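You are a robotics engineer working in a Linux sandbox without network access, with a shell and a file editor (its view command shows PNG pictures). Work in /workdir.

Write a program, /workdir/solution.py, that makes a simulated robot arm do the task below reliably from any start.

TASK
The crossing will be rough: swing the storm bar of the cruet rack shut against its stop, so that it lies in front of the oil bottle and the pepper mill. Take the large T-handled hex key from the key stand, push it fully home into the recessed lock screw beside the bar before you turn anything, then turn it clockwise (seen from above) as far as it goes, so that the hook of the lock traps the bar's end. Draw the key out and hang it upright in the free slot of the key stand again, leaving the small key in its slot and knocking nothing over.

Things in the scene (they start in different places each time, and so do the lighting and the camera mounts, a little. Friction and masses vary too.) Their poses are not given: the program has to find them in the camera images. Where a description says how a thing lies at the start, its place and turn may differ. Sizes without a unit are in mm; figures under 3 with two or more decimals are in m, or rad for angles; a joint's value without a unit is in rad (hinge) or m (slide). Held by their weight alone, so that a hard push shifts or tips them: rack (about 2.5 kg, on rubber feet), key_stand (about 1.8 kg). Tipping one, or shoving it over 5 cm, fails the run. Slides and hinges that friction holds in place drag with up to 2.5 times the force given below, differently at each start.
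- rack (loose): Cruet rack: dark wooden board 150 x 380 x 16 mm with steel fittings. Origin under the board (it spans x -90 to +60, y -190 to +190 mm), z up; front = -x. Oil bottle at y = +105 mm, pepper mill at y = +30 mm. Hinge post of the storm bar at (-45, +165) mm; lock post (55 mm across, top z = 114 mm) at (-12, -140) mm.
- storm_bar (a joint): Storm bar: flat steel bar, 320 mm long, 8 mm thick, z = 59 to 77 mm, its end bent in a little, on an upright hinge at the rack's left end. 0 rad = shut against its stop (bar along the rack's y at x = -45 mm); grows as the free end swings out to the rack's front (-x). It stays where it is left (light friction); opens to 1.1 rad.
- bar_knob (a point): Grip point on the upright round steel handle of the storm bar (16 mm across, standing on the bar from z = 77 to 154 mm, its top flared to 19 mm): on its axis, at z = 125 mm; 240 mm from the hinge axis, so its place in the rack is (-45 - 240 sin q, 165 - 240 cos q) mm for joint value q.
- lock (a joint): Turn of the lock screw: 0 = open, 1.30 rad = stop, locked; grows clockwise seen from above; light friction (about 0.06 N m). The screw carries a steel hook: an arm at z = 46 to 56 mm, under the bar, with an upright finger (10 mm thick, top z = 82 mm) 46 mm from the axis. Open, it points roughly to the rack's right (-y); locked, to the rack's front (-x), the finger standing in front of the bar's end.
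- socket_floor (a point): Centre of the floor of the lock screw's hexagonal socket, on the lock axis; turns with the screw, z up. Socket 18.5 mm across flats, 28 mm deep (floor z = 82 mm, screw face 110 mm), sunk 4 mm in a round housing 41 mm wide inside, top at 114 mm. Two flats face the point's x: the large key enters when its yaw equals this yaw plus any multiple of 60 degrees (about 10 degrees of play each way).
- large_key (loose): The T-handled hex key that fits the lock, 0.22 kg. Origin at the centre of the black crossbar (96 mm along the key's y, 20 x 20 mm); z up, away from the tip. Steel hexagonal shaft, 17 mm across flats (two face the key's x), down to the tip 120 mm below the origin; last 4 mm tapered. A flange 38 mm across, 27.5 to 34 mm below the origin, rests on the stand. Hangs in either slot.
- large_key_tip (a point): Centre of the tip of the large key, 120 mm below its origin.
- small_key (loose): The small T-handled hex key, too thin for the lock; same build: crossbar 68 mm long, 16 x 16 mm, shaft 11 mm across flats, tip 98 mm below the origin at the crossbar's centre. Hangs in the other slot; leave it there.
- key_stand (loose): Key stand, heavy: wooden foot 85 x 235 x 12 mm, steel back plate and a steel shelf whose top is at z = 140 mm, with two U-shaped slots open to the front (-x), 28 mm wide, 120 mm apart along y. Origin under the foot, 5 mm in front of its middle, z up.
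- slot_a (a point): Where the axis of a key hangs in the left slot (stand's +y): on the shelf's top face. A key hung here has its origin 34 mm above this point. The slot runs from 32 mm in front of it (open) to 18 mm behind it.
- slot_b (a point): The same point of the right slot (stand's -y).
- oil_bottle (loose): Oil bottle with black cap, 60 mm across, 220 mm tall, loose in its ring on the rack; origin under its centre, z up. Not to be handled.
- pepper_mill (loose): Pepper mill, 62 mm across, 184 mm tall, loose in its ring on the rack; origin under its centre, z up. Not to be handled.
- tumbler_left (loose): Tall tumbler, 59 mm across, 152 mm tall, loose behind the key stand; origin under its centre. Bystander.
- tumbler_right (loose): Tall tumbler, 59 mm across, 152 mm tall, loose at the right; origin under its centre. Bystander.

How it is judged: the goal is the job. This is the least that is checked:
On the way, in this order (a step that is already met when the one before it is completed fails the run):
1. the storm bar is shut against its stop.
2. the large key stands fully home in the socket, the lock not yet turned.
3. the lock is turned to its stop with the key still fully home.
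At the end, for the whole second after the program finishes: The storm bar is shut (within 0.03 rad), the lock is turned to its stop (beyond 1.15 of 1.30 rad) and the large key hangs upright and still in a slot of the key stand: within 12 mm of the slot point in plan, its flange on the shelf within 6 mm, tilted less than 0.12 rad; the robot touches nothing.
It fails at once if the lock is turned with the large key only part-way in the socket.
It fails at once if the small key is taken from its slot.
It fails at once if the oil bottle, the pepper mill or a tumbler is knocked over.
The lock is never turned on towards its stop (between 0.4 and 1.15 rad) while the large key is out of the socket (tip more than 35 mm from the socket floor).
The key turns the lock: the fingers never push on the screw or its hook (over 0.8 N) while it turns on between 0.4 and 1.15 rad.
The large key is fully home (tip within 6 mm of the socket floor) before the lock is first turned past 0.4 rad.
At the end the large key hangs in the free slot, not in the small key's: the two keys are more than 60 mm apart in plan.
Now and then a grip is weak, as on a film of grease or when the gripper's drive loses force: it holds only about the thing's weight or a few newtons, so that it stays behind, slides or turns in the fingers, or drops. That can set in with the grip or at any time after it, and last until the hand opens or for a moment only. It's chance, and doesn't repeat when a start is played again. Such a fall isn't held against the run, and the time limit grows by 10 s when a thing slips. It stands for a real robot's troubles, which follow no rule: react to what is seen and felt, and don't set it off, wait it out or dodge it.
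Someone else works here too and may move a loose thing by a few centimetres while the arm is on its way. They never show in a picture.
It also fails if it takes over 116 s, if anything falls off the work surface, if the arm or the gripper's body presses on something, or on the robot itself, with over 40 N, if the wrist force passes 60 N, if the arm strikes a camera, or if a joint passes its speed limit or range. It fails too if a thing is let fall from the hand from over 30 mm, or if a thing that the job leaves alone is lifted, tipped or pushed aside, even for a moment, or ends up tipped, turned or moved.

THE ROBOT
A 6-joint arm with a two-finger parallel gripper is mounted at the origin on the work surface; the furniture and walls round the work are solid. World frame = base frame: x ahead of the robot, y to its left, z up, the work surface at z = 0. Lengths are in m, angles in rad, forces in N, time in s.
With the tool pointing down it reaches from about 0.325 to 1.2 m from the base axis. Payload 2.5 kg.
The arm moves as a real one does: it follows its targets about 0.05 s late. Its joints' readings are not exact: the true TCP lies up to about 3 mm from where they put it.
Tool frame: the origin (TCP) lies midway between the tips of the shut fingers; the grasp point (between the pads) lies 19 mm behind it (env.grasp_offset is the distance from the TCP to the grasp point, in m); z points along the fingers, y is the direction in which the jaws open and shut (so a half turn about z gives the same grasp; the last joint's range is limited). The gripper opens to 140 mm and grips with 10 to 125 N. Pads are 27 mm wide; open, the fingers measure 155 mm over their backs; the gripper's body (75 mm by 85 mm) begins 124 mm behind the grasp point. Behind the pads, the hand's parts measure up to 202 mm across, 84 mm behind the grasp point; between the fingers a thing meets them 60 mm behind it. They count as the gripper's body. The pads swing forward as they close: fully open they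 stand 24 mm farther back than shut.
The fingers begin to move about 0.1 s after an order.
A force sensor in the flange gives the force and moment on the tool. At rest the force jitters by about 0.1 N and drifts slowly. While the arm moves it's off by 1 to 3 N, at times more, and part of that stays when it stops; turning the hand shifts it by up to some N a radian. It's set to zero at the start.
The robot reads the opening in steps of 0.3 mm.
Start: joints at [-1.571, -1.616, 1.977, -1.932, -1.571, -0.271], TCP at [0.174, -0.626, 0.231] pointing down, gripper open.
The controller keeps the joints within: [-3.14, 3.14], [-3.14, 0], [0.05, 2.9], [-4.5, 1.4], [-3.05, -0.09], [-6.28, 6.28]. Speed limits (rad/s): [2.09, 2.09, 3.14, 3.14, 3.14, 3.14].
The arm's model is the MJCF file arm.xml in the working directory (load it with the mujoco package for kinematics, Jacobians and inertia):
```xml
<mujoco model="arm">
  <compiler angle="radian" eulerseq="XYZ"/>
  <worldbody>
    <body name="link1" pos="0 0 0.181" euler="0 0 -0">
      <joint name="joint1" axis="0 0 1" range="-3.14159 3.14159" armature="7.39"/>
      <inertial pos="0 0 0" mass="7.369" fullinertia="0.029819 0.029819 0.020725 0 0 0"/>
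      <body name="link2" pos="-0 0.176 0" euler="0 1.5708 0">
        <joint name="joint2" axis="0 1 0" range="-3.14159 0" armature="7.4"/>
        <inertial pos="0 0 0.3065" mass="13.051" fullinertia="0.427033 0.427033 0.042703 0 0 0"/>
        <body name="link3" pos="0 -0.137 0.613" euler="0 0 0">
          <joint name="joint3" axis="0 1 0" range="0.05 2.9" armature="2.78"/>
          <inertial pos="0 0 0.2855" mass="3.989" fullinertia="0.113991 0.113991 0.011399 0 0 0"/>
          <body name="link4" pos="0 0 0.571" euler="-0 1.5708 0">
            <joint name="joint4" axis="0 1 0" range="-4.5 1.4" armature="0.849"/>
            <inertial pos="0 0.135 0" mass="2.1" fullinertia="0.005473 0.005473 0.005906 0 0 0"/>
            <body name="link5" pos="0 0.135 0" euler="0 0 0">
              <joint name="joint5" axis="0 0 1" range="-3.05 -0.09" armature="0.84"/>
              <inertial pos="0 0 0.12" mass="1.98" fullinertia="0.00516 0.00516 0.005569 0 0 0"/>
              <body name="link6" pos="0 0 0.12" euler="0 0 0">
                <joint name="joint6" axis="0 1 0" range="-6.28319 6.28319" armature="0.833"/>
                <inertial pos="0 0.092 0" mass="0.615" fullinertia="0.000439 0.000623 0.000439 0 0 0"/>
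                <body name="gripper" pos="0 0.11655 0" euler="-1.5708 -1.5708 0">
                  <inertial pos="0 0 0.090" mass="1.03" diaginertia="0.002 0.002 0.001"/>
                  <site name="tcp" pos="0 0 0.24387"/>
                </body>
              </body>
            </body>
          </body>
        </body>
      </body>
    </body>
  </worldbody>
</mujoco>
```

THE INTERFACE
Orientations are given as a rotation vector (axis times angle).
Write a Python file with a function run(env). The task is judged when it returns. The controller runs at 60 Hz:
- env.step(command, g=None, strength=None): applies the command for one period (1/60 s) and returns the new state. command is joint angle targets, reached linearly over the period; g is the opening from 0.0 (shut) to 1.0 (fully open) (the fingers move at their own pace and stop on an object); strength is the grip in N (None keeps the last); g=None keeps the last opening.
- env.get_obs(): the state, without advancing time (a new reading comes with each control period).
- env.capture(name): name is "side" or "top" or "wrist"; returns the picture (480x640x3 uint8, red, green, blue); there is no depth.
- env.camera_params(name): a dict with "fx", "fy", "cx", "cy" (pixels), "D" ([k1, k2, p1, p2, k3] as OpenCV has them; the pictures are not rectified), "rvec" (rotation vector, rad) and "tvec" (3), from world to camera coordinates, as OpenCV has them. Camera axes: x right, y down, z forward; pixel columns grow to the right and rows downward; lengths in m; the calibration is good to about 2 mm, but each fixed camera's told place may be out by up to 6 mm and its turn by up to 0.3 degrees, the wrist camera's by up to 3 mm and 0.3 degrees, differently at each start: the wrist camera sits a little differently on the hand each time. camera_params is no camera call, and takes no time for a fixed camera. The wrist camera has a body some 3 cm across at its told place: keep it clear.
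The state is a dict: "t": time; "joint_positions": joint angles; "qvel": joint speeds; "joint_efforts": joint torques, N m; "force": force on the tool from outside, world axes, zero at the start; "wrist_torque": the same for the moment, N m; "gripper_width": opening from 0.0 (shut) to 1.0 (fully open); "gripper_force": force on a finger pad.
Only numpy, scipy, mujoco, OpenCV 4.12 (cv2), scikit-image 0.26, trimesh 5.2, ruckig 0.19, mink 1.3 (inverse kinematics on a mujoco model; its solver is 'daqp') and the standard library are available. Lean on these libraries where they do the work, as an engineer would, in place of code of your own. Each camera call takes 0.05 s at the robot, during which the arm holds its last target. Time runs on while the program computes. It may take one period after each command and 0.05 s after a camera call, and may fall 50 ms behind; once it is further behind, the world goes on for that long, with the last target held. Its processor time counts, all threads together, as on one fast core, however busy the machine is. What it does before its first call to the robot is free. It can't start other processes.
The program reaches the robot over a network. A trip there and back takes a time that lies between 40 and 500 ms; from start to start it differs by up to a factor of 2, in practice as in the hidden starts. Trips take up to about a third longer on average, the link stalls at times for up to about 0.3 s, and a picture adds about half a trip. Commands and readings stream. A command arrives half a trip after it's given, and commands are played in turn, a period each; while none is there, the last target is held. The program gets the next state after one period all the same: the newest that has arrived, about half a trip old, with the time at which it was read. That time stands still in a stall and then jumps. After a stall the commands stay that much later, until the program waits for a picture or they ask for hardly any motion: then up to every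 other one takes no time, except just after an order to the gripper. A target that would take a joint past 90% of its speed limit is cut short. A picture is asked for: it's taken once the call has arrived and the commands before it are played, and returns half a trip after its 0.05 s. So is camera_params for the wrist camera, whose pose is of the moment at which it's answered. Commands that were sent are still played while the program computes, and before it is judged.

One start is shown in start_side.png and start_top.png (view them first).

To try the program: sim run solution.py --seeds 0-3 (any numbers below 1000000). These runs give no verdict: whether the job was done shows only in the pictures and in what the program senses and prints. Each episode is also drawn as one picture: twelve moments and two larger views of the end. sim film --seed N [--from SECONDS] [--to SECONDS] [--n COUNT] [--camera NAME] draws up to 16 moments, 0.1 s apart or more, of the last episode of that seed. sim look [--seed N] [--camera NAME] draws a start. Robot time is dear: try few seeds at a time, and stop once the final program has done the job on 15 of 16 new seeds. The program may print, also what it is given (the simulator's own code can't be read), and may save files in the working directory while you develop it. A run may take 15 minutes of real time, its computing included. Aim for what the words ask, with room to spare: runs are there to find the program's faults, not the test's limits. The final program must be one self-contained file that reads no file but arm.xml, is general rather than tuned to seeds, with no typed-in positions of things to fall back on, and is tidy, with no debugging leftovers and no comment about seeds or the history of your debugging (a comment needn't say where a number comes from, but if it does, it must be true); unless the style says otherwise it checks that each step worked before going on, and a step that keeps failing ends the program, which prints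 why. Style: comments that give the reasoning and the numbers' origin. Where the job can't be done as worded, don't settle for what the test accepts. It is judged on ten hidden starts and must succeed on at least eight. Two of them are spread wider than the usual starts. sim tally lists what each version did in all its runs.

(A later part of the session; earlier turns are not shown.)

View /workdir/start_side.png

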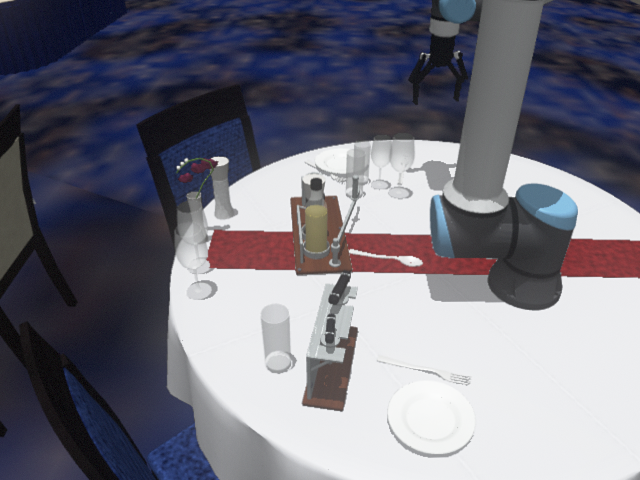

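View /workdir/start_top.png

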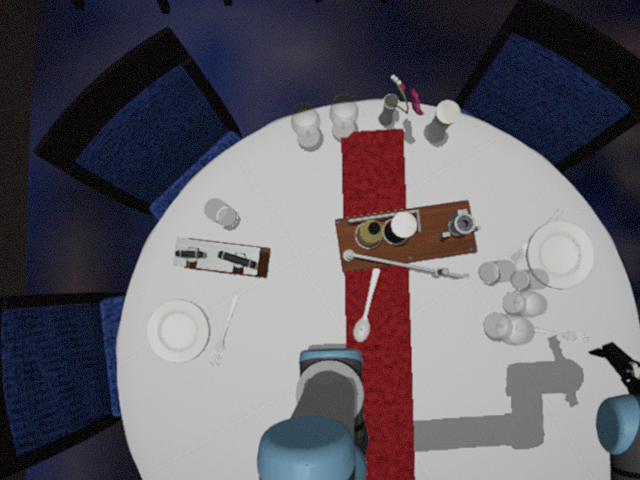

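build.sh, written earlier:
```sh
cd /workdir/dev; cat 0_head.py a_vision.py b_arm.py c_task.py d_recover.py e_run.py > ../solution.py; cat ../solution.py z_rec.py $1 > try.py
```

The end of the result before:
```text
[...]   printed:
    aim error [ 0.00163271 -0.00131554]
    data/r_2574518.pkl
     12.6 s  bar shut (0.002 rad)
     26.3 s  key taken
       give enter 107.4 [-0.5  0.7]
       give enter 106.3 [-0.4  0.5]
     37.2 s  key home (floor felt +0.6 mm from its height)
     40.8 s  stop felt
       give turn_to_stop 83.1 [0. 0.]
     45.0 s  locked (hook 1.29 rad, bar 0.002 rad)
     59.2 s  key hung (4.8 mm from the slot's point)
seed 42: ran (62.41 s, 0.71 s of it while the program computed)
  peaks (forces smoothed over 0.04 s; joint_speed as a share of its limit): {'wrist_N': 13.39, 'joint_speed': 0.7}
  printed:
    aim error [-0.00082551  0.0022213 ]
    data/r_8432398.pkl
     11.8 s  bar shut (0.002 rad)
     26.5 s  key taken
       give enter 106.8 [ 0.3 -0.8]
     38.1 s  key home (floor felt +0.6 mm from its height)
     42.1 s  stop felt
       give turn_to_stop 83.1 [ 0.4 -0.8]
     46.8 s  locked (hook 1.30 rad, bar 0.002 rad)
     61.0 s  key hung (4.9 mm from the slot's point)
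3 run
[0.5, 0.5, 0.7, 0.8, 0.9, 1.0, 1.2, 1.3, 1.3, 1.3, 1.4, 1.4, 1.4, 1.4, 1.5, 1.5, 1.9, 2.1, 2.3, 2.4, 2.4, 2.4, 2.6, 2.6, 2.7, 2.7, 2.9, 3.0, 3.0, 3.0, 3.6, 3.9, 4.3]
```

```bash
cd /workdir; sh dev/build.sh; grep -n "DBG\|MARK\|seed" solution.py; md5sum solution.py; sim run solution.py --seeds 500-507
```

```text
287510be52e79947301fa8394642e7d9  solution.py
seed 500: ran (56.98 s, 0.69 s of it while the program computed)
  peaks (forces smoothed over 0.04 s; joint_speed as a share of its limit): {'wrist_N': 12.99, 'joint_speed': 0.7}
  printed:
     13.7 s  bar shut (-0.002 rad)
     26.9 s  key taken
     36.4 s  key home (floor felt +0.6 mm from its height)
     40.1 s  stop felt
     44.4 s  locked (hook 1.29 rad, bar 0.002 rad)
     55.6 s  key hung (0.3 mm from the slot's point)
seed 501: ran (57.08 s, 0.7 s of it while the program computed)
  peaks (forces smoothed over 0.04 s; joint_speed as a share of its limit): {'wrist_N': 13.76, 'joint_speed': 0.69}
  printed:
     12.9 s  bar shut (0.002 rad)
     26.7 s  key taken
     36.0 s  key home (floor felt +0.6 mm from its height)
     39.8 s  stop felt
     44.3 s  locked (hook 1.30 rad, bar 0.002 rad)
     55.7 s  key hung (0.2 mm from the slot's point)
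seed 502: ran (59.86 s, 0.69 s of it while the program computed)
  peaks (forces smoothed over 0.04 s; joint_speed as a share of its limit): {'wrist_N': 13.21, 'joint_speed': 0.7}
  printed:
     14.4 s  bar shut (-0.002 rad)
     27.9 s  key taken
     38.3 s  key home (floor felt +0.5 mm from its height)
     42.1 s  stop felt
     46.6 s  locked (hook 1.29 rad, bar -0.002 rad)
     58.5 s  key hung (0.4 mm from the slot's point)
seed 503: ran (55.87 s, 0.71 s of it while the program computed)
  peaks (forces smoothed over 0.04 s; joint_speed as a share of its limit): {'wrist_N': 13.86, 'joint_speed': 0.7}
  printed:
     12.4 s  bar shut (0.002 rad)
     26.2 s  key taken
     35.4 s  key home (floor felt +0.6 mm from its height)
     39.2 s  stop felt
     43.4 s  locked (hook 1.30 rad, bar -0.002 rad)
     54.5 s  key hung (0.2 mm from the slot's point)
seed 504: ran (54.45 s, 0.68 s of it while the program computed)
  peaks (forces smoothed over 0.04 s; joint_speed as a share of its limit): {'wrist_N': 13.13, 'joint_speed': 0.7}
  printed:
     10.4 s  bar shut (0.002 rad)
     24.0 s  key taken
     33.6 s  key home (floor felt +0.5 mm from its height)
     37.3 s  stop felt
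     41.7 s  locked (hook 1.30 rad, bar 0.002 rad)
     53.1 s  key hung (0.2 mm from the slot's point)
seed 505: ran (56.27 s, 0.67 s of it while the program computed)
  peaks (forces smoothed over 0.04 s; joint_speed as a share of its limit): {'wrist_N': 13.47, 'joint_speed': 0.7}
  printed:
     14.1 s  bar shut (0.002 rad)
     27.3 s  key taken
     36.3 s  key home (floor felt +0.5 mm from its height)
     40.1 s  stop felt
     44.1 s  locked (hook 1.29 rad, bar 0.002 rad)
     54.9 s  key hung (0.4 mm from the slot's point)
seed 506: ran (59.88 s, 0.69 s of it while the program computed)
  peaks (forces smoothed over 0.04 s; joint_speed as a share of its limit): {'wrist_N': 13.29, 'joint_speed': 0.7}
  printed:
     13.5 s  bar shut (0.002 rad)
     27.1 s  key taken
     37.7 s  key home (floor felt +0.3 mm from its height)
     41.8 s  stop felt
     46.4 s  locked (hook 1.29 rad, bar 0.002 rad)
     58.5 s  key hung (0.4 mm from the slot's point)
seed 507: ran (60.03 s, 0.74 s of it while the program computed)
  peaks (forces smoothed over 0.04 s; joint_speed as a share of its limit): {'wrist_N': 14.35, 'joint_speed': 0.72}
  printed:
     14.2 s  bar shut (-0.002 rad)
     28.2 s  key taken
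     38.4 s  key home (floor felt +0.6 mm from its height)
     42.2 s  stop felt
     46.7 s  locked (hook 1.30 rad, bar -0.006 rad)
     58.6 s  key hung (0.1 mm from the slot's point)
seed 500 drawn, picture: /workdir/pics/film_59_500.png
seed 501 drawn, picture: /workdir/pics/film_59_501.png
seed 502 drawn, picture: /workdir/pics/film_59_502.png
seed 503 drawn, picture: /workdir/pics/film_59_503.png
seed 504 drawn, picture: /workdir/pics/film_59_504.png
seed 505 drawn, picture: /workdir/pics/film_59_505.png
seed 506 drawn, picture: /workdir/pics/film_59_506.png
seed 507 drawn, picture: /workdir/pics/film_59_507.png
8 run
```

View /workdir/pics/film_59_500.png

```bash
cd /workdir; sim run solution.py --seeds 508-515
```

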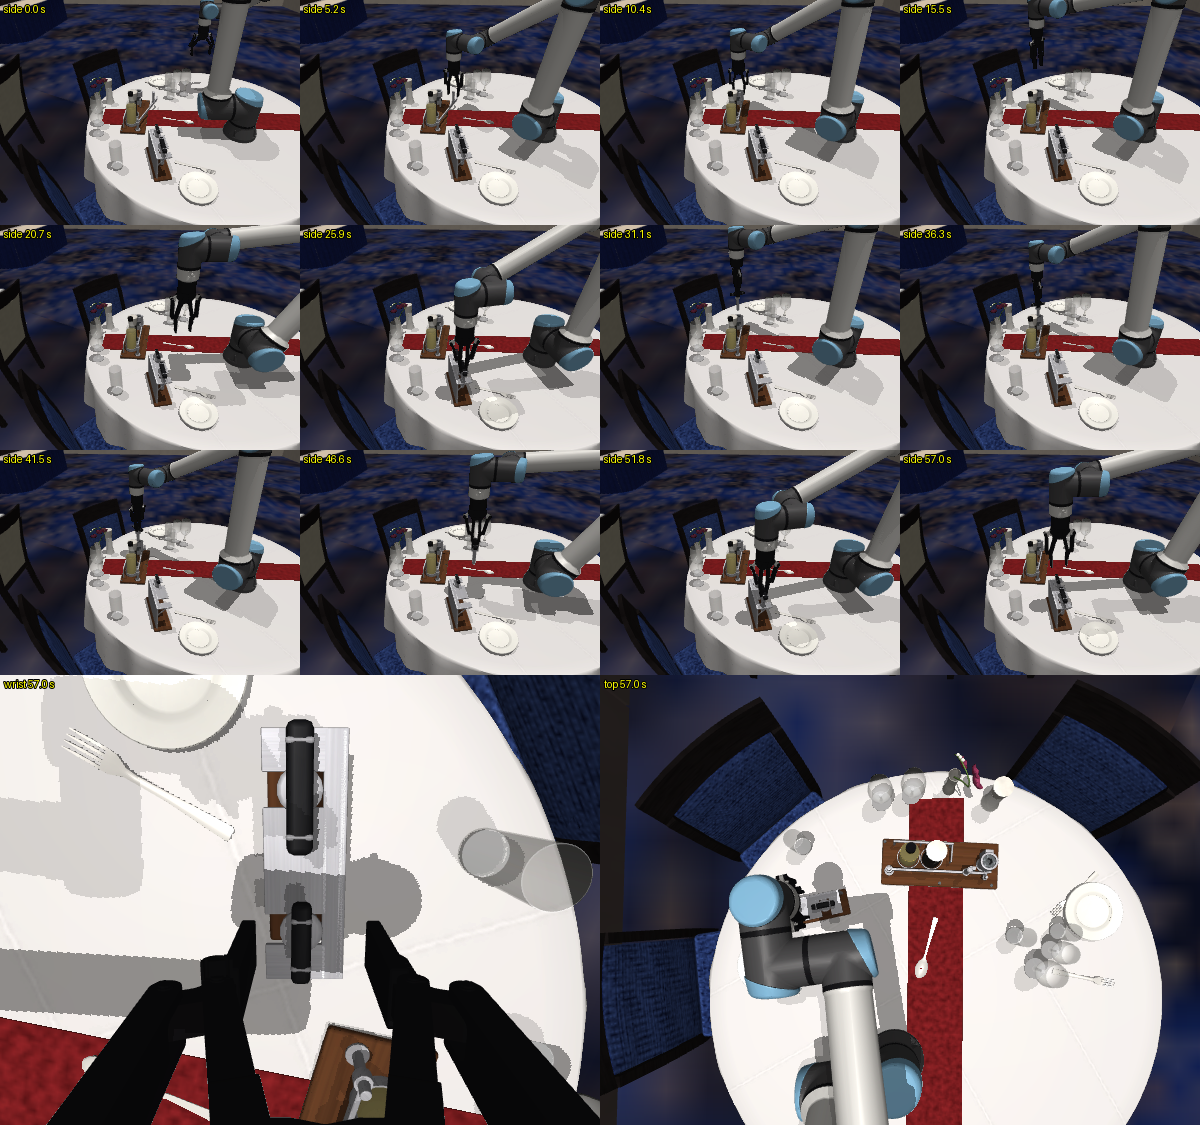

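```text
seed 508: ran (60.33 s, 0.68 s of it while the program computed)
  peaks (forces smoothed over 0.04 s; joint_speed as a share of its limit): {'wrist_N': 12.05, 'joint_speed': 0.69}
  printed:
     14.5 s  bar shut (-0.002 rad)
     28.1 s  key taken
     38.4 s  key home (floor felt +0.5 mm from its height)
     42.5 s  stop felt
     47.1 s  locked (hook 1.30 rad, bar -0.002 rad)
     58.9 s  key hung (0.2 mm from the slot's point)
seed 509: ran (58.4 s, 0.69 s of it while the program computed)
  peaks (forces smoothed over 0.04 s; joint_speed as a share of its limit): {'wrist_N': 12.82, 'joint_speed': 0.7}
  printed:
     13.8 s  bar shut (0.002 rad)
     27.6 s  key taken
     37.3 s  key home (floor felt +0.6 mm from its height)
     41.1 s  stop felt
     45.5 s  locked (hook 1.31 rad, bar 0.002 rad)
     57.0 s  key hung (0.2 mm from the slot's point)
seed 510: ran (57.8 s, 0.7 s of it while the program computed)
  peaks (forces smoothed over 0.04 s; joint_speed as a share of its limit): {'wrist_N': 13.78, 'joint_speed': 0.69}
  printed:
     14.8 s  bar shut (0.002 rad)
     27.9 s  key taken
     37.3 s  key home (floor felt +0.6 mm from its height)
     41.0 s  stop felt
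     45.3 s  locked (hook 1.30 rad, bar 0.002 rad)
     56.4 s  key hung (0.3 mm from the slot's point)
seed 511: ran (61.53 s, 0.7 s of it while the program computed)
  peaks (forces smoothed over 0.04 s; joint_speed as a share of its limit): {'wrist_N': 4.7, 'joint_speed': 0.71}
  printed:
     14.3 s  bar shut (-0.002 rad)
     27.8 s  key taken
     39.0 s  key home (floor felt +0.4 mm from its height)
     43.0 s  stop felt
     47.7 s  locked (hook 1.30 rad, bar 0.002 rad)
     60.1 s  key hung (0.4 mm from the slot's point)
seed 512: ran (60.71 s, 0.69 s of it while the program computed)
  peaks (forces smoothed over 0.04 s; joint_speed as a share of its limit): {'wrist_N': 13.7, 'joint_speed': 0.71}
  printed:
     14.3 s  bar shut (0.002 rad)
     28.1 s  key taken
     38.7 s  key home (floor felt +0.3 mm from its height)
     42.8 s  stop felt
     47.3 s  locked (hook 1.29 rad, bar -0.002 rad)
     59.3 s  key hung (0.3 mm from the slot's point)
seed 513: ran (55.66 s, 0.67 s of it while the program computed)
  peaks (forces smoothed over 0.04 s; joint_speed as a share of its limit): {'wrist_N': 13.02, 'joint_speed': 0.7}
  printed:
     12.0 s  bar shut (0.002 rad)
     25.2 s  key taken
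     34.8 s  key home (floor felt +0.4 mm from its height)
     38.6 s  stop felt
     42.9 s  locked (hook 1.30 rad, bar 0.002 rad)
     54.3 s  key hung (0.2 mm from the slot's point)
seed 514: ran (57.18 s, 0.68 s of it while the program computed)
  peaks (forces smoothed over 0.04 s; joint_speed as a share of its limit): {'wrist_N': 14.65, 'joint_speed': 0.69}
  printed:
     13.2 s  bar shut (0.002 rad)
     26.9 s  key taken
     36.2 s  key home (floor felt +0.6 mm from its height)
     40.1 s  stop felt
     44.4 s  locked (hook 1.30 rad, bar 0.002 rad)
     55.8 s  key hung (0.2 mm from the slot's point)
seed 515: ran (58.07 s, 0.69 s of it while the program computed)
  peaks (forces smoothed over 0.04 s; joint_speed as a share of its limit): {'wrist_N': 13.5, 'joint_speed': 0.68}
  printed:
     13.9 s  bar shut (0.002 rad)
     27.5 s  key taken
     37.1 s  key home (floor felt +0.5 mm from its height)
     40.9 s  stop felt
     45.2 s  locked (hook 1.30 rad, bar 0.002 rad)
     56.7 s  key hung (0.2 mm from the slot's point)
seed 508 drawn, picture: /workdir/pics/film_67_508.png
seed 509 drawn, picture: /workdir/pics/film_67_509.png
seed 510 drawn, picture: /workdir/pics/film_67_510.png
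seed 511 drawn, picture: /workdir/pics/film_67_511.png
seed 512 drawn, picture: /workdir/pics/film_67_512.png
seed 513 drawn, picture: /workdir/pics/film_67_513.png
seed 514 drawn, picture: /workdir/pics/film_67_514.png
seed 515 drawn, picture: /workdir/pics/film_67_515.png
8 run
```

```bash
cd /workdir && md5sum solution.py && ls pics | grep -E '_(50[0-9]|51[0-5])\.png' ; python3 - <<'E'
import cv2,glob,numpy as np
ims=[]
for s in range(500,516):
    f=sorted(glob.glob(f'pics/film_*_{s}.png'))[-1]
    im=cv2.imread(f); print(f,im.shape)
    im=im[675:].copy()
    cv2.putText(im,str(s),(10,60),0,1.2,(0,0,255),3)
    ims.append(im)
for k in range(4):
    g=ims[4*k:4*k+4]
    m=np.vstack([np.hstack(g[:2]),np.hstack(g[2:])])
    m=cv2.resize(m,None,fx=0.8,fy=0.8,interpolation=cv2.INTER_AREA)
    cv2.imwrite(f'/tmp/end{k}.png',m); print(m.shape)
E
sim tally | tail -40
```

```text
287510be52e79947301fa8394642e7d9  solution.py
film_59_500.png
film_59_501.png
film_59_502.png
film_59_503.png
film_59_504.png
film_59_505.png
film_59_506.png
film_59_507.png
film_67_508.png
film_67_509.png
film_67_510.png
film_67_511.png
film_67_512.png
film_67_513.png
film_67_514.png
film_67_515.png
pics/film_59_500.png (1125, 1200, 3)
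pics/film_59_501.png (1125, 1200, 3)
pics/film_59_502.png (1125, 1200, 3)
pics/film_59_503.png (1125, 1200, 3)
pics/film_59_504.png (1125, 1200, 3)
pics/film_59_505.png (1125, 1200, 3)
pics/film_59_506.png (1125, 1200, 3)
pics/film_59_507.png (1125, 1200, 3)
pics/film_67_508.png (1125, 1200, 3)
pics/film_67_509.png (1125, 1200, 3)
pics/film_67_510.png (1125, 1200, 3)
pics/film_67_511.png (1125, 1200, 3)
pics/film_67_512.png (1125, 1200, 3)
pics/film_67_513.png (1125, 1200, 3)
pics/film_67_514.png (1125, 1200, 3)
pics/film_67_515.png (1125, 1200, 3)
(720, 1920, 3)
(720, 1920, 3)
(720, 1920, 3)
(720, 1920, 3)
versions 1-2: 3 runs
version 3, dev/try.py: 3 runs, on seeds 0-2; peak wrist force 17 N, highest fall 608 mm, largest shift of a thing to be left alone 291 mm
version 4, dev/try.py: 4 runs, on seeds 0-3; peak wrist force 65 N, highest fall 78 mm, largest shift of a thing to be left alone 0 mm
version 5, dev/try.py: 4 runs, on seeds 0-3; peak wrist force 56 N, highest fall 122 mm, largest shift of a thing to be left alone 238 mm
version 6, dev/try.py: 6 runs, on seeds 4-9; peak wrist force 8 N, highest fall 178 mm, largest shift of a thing to be left alone 0 mm
version 7, dev/try.py: 4 runs, on seeds 10-13; peak wrist force 16 N, highest fall 179 mm, largest shift of a thing to be left alone 0 mm
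version 8, dev/try.py: 4 runs, on seeds 14-17; peak wrist force 35 N, highest fall 163 mm, largest shift of a thing to be left alone 1 mm
version 9, dev/try.py: 8 runs, on seeds 18-25; peak wrist force 17 N, highest fall 3 mm, largest shift of a thing to be left alone 0 mm
version 10, dev/try.py: 4 runs, on seeds 26-29; peak wrist force 16 N, highest fall 4 mm, largest shift of a thing to be left alone 0 mm
version 11, dev/try.py: 4 runs, on seeds 30-33; peak wrist force 21 N, highest fall 178 mm, largest shift of a thing to be left alone 0 mm
version 12, dev/try.py: 4 runs, on seeds 100,125,132,146; peak wrist force 14 N, highest fall 0 mm, largest shift of a thing to be left alone 0 mm
version 13, dev/try.py: 3 runs, on seeds 40-42; peak wrist force 18 N, highest fall 0 mm, largest shift of a thing to be left alone 0 mm
version 14, solution.py as it stands: 16 runs, on seeds 500-515; peak wrist force 15 N, highest fall 0 mm, largest shift of a thing to be left alone 0 mm
```

View /tmp/end0.png

View /tmp/end1.png

View /tmp/end2.png

View /tmp/end3.png

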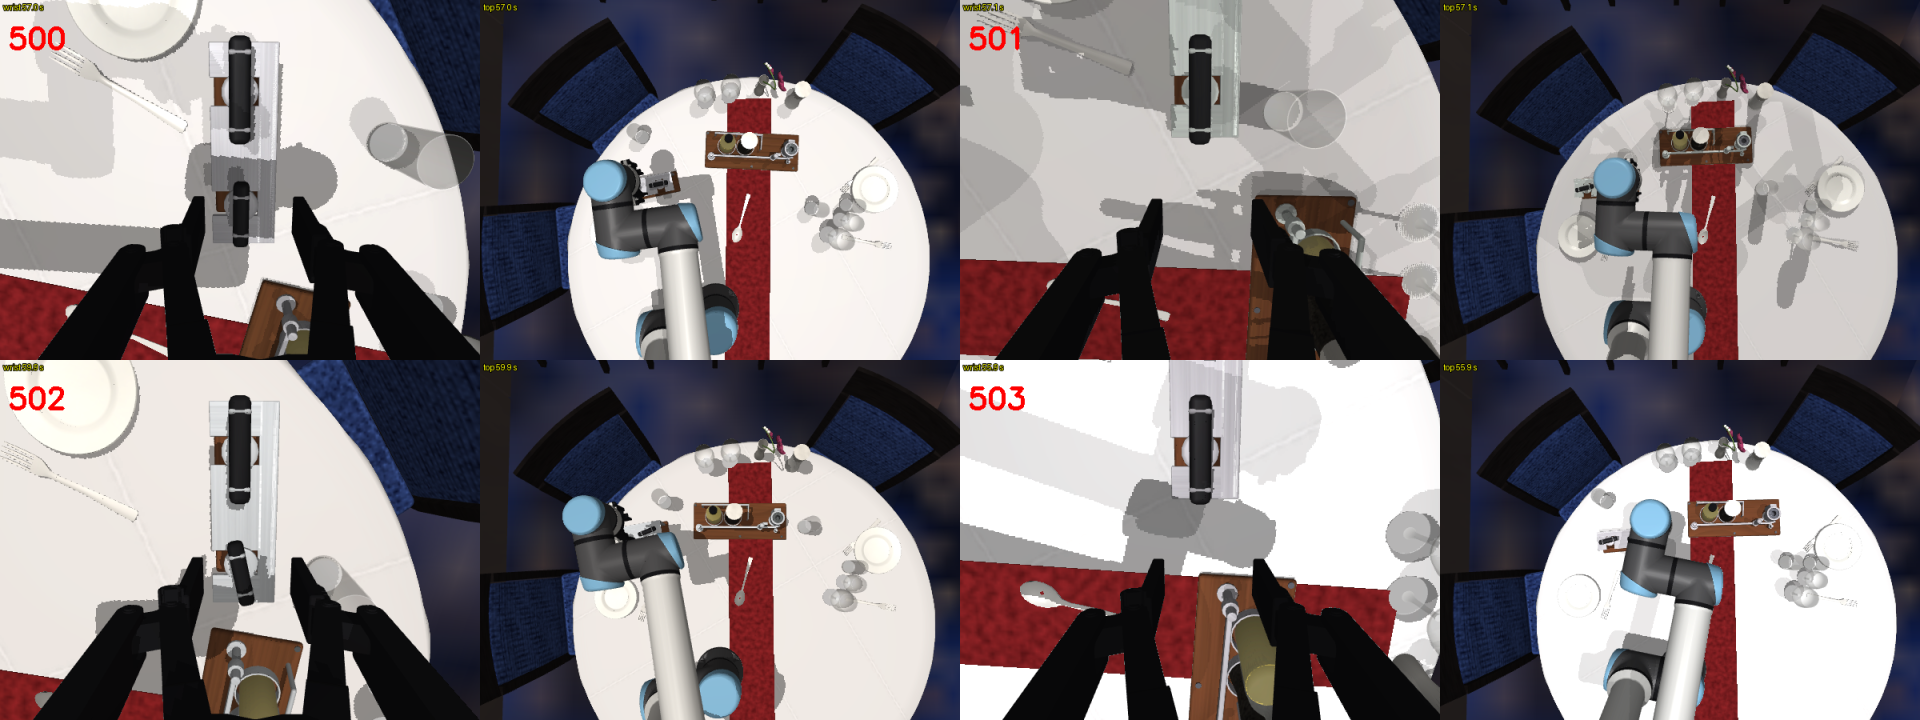

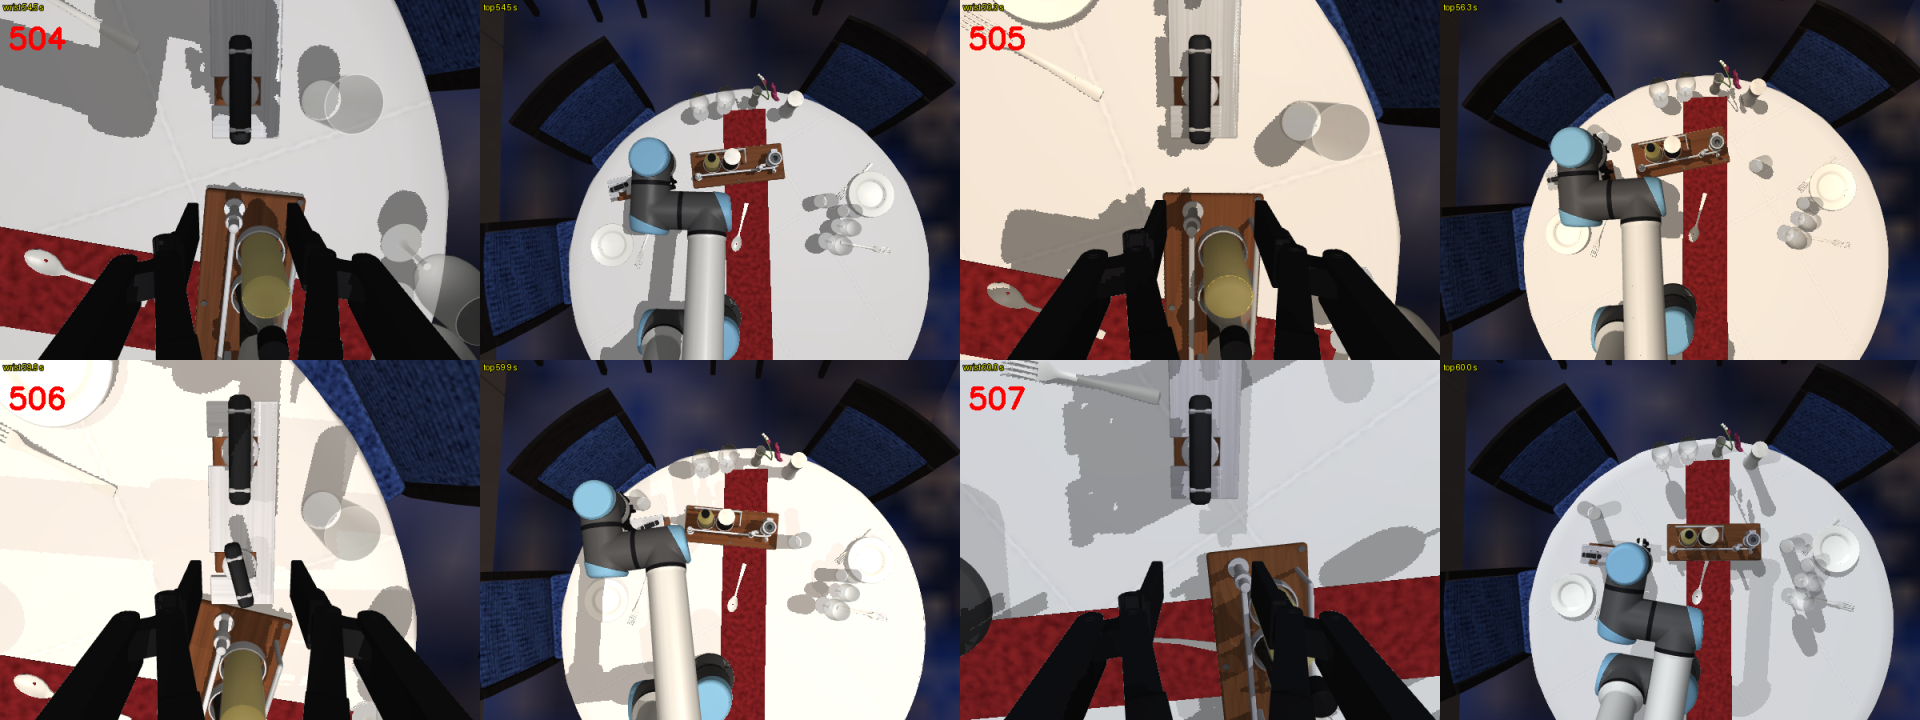

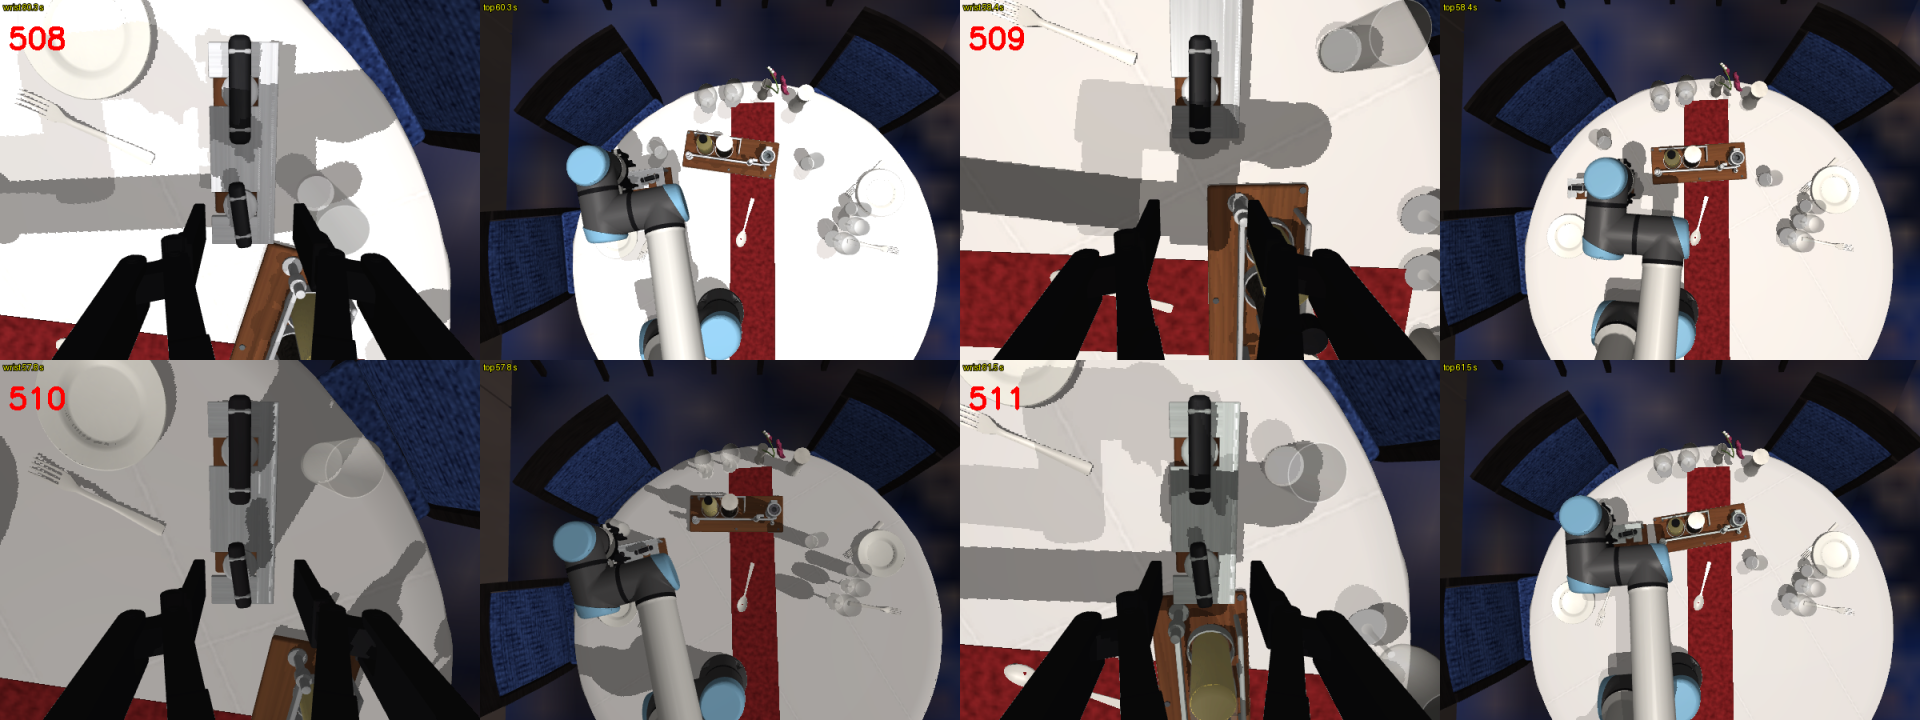

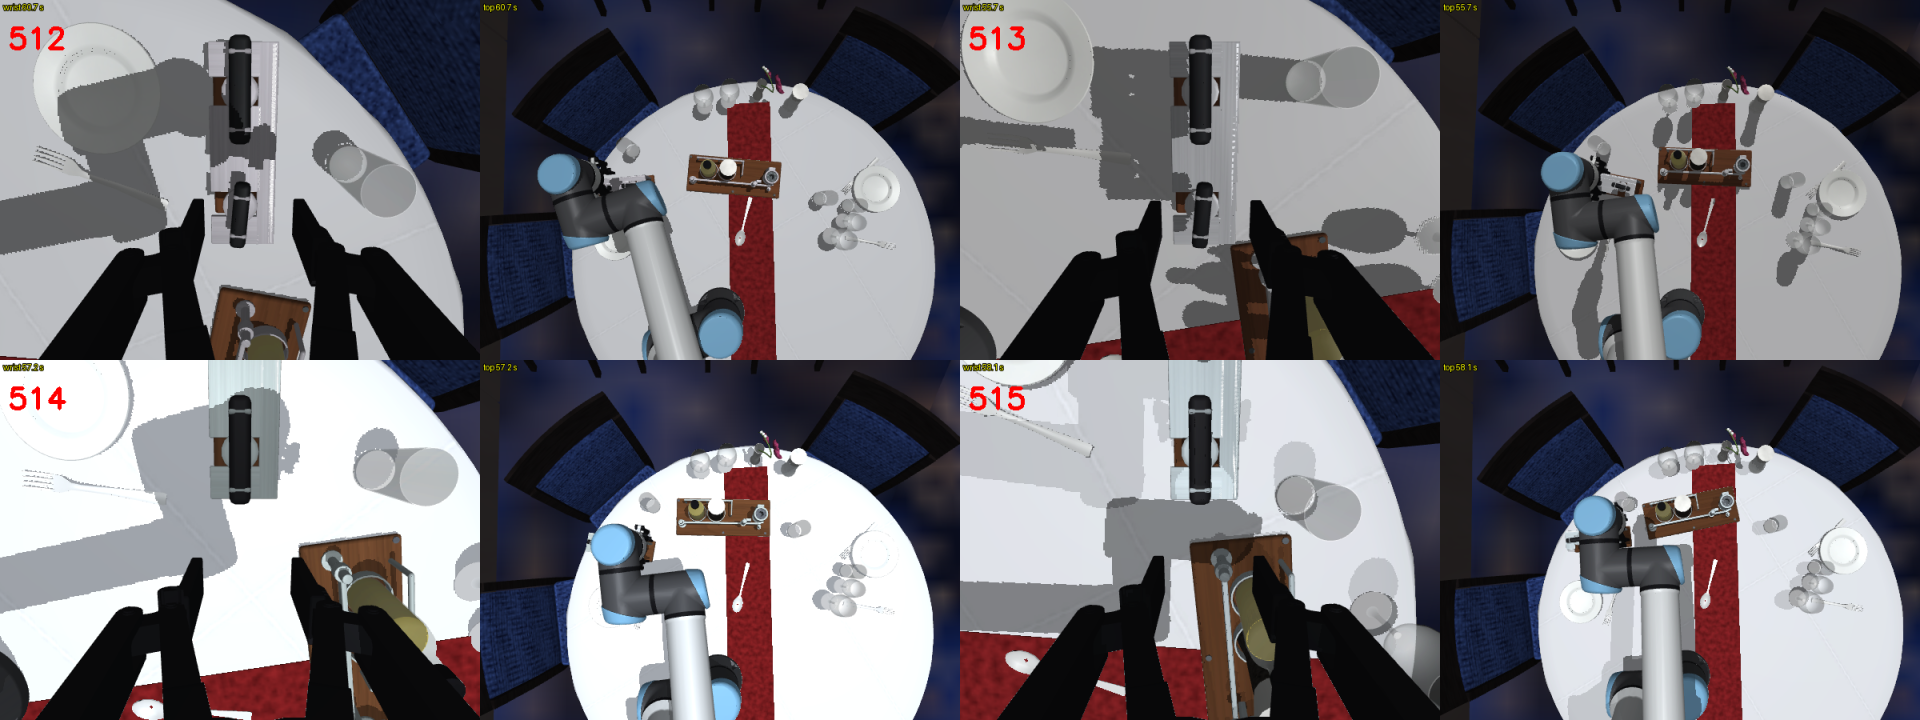

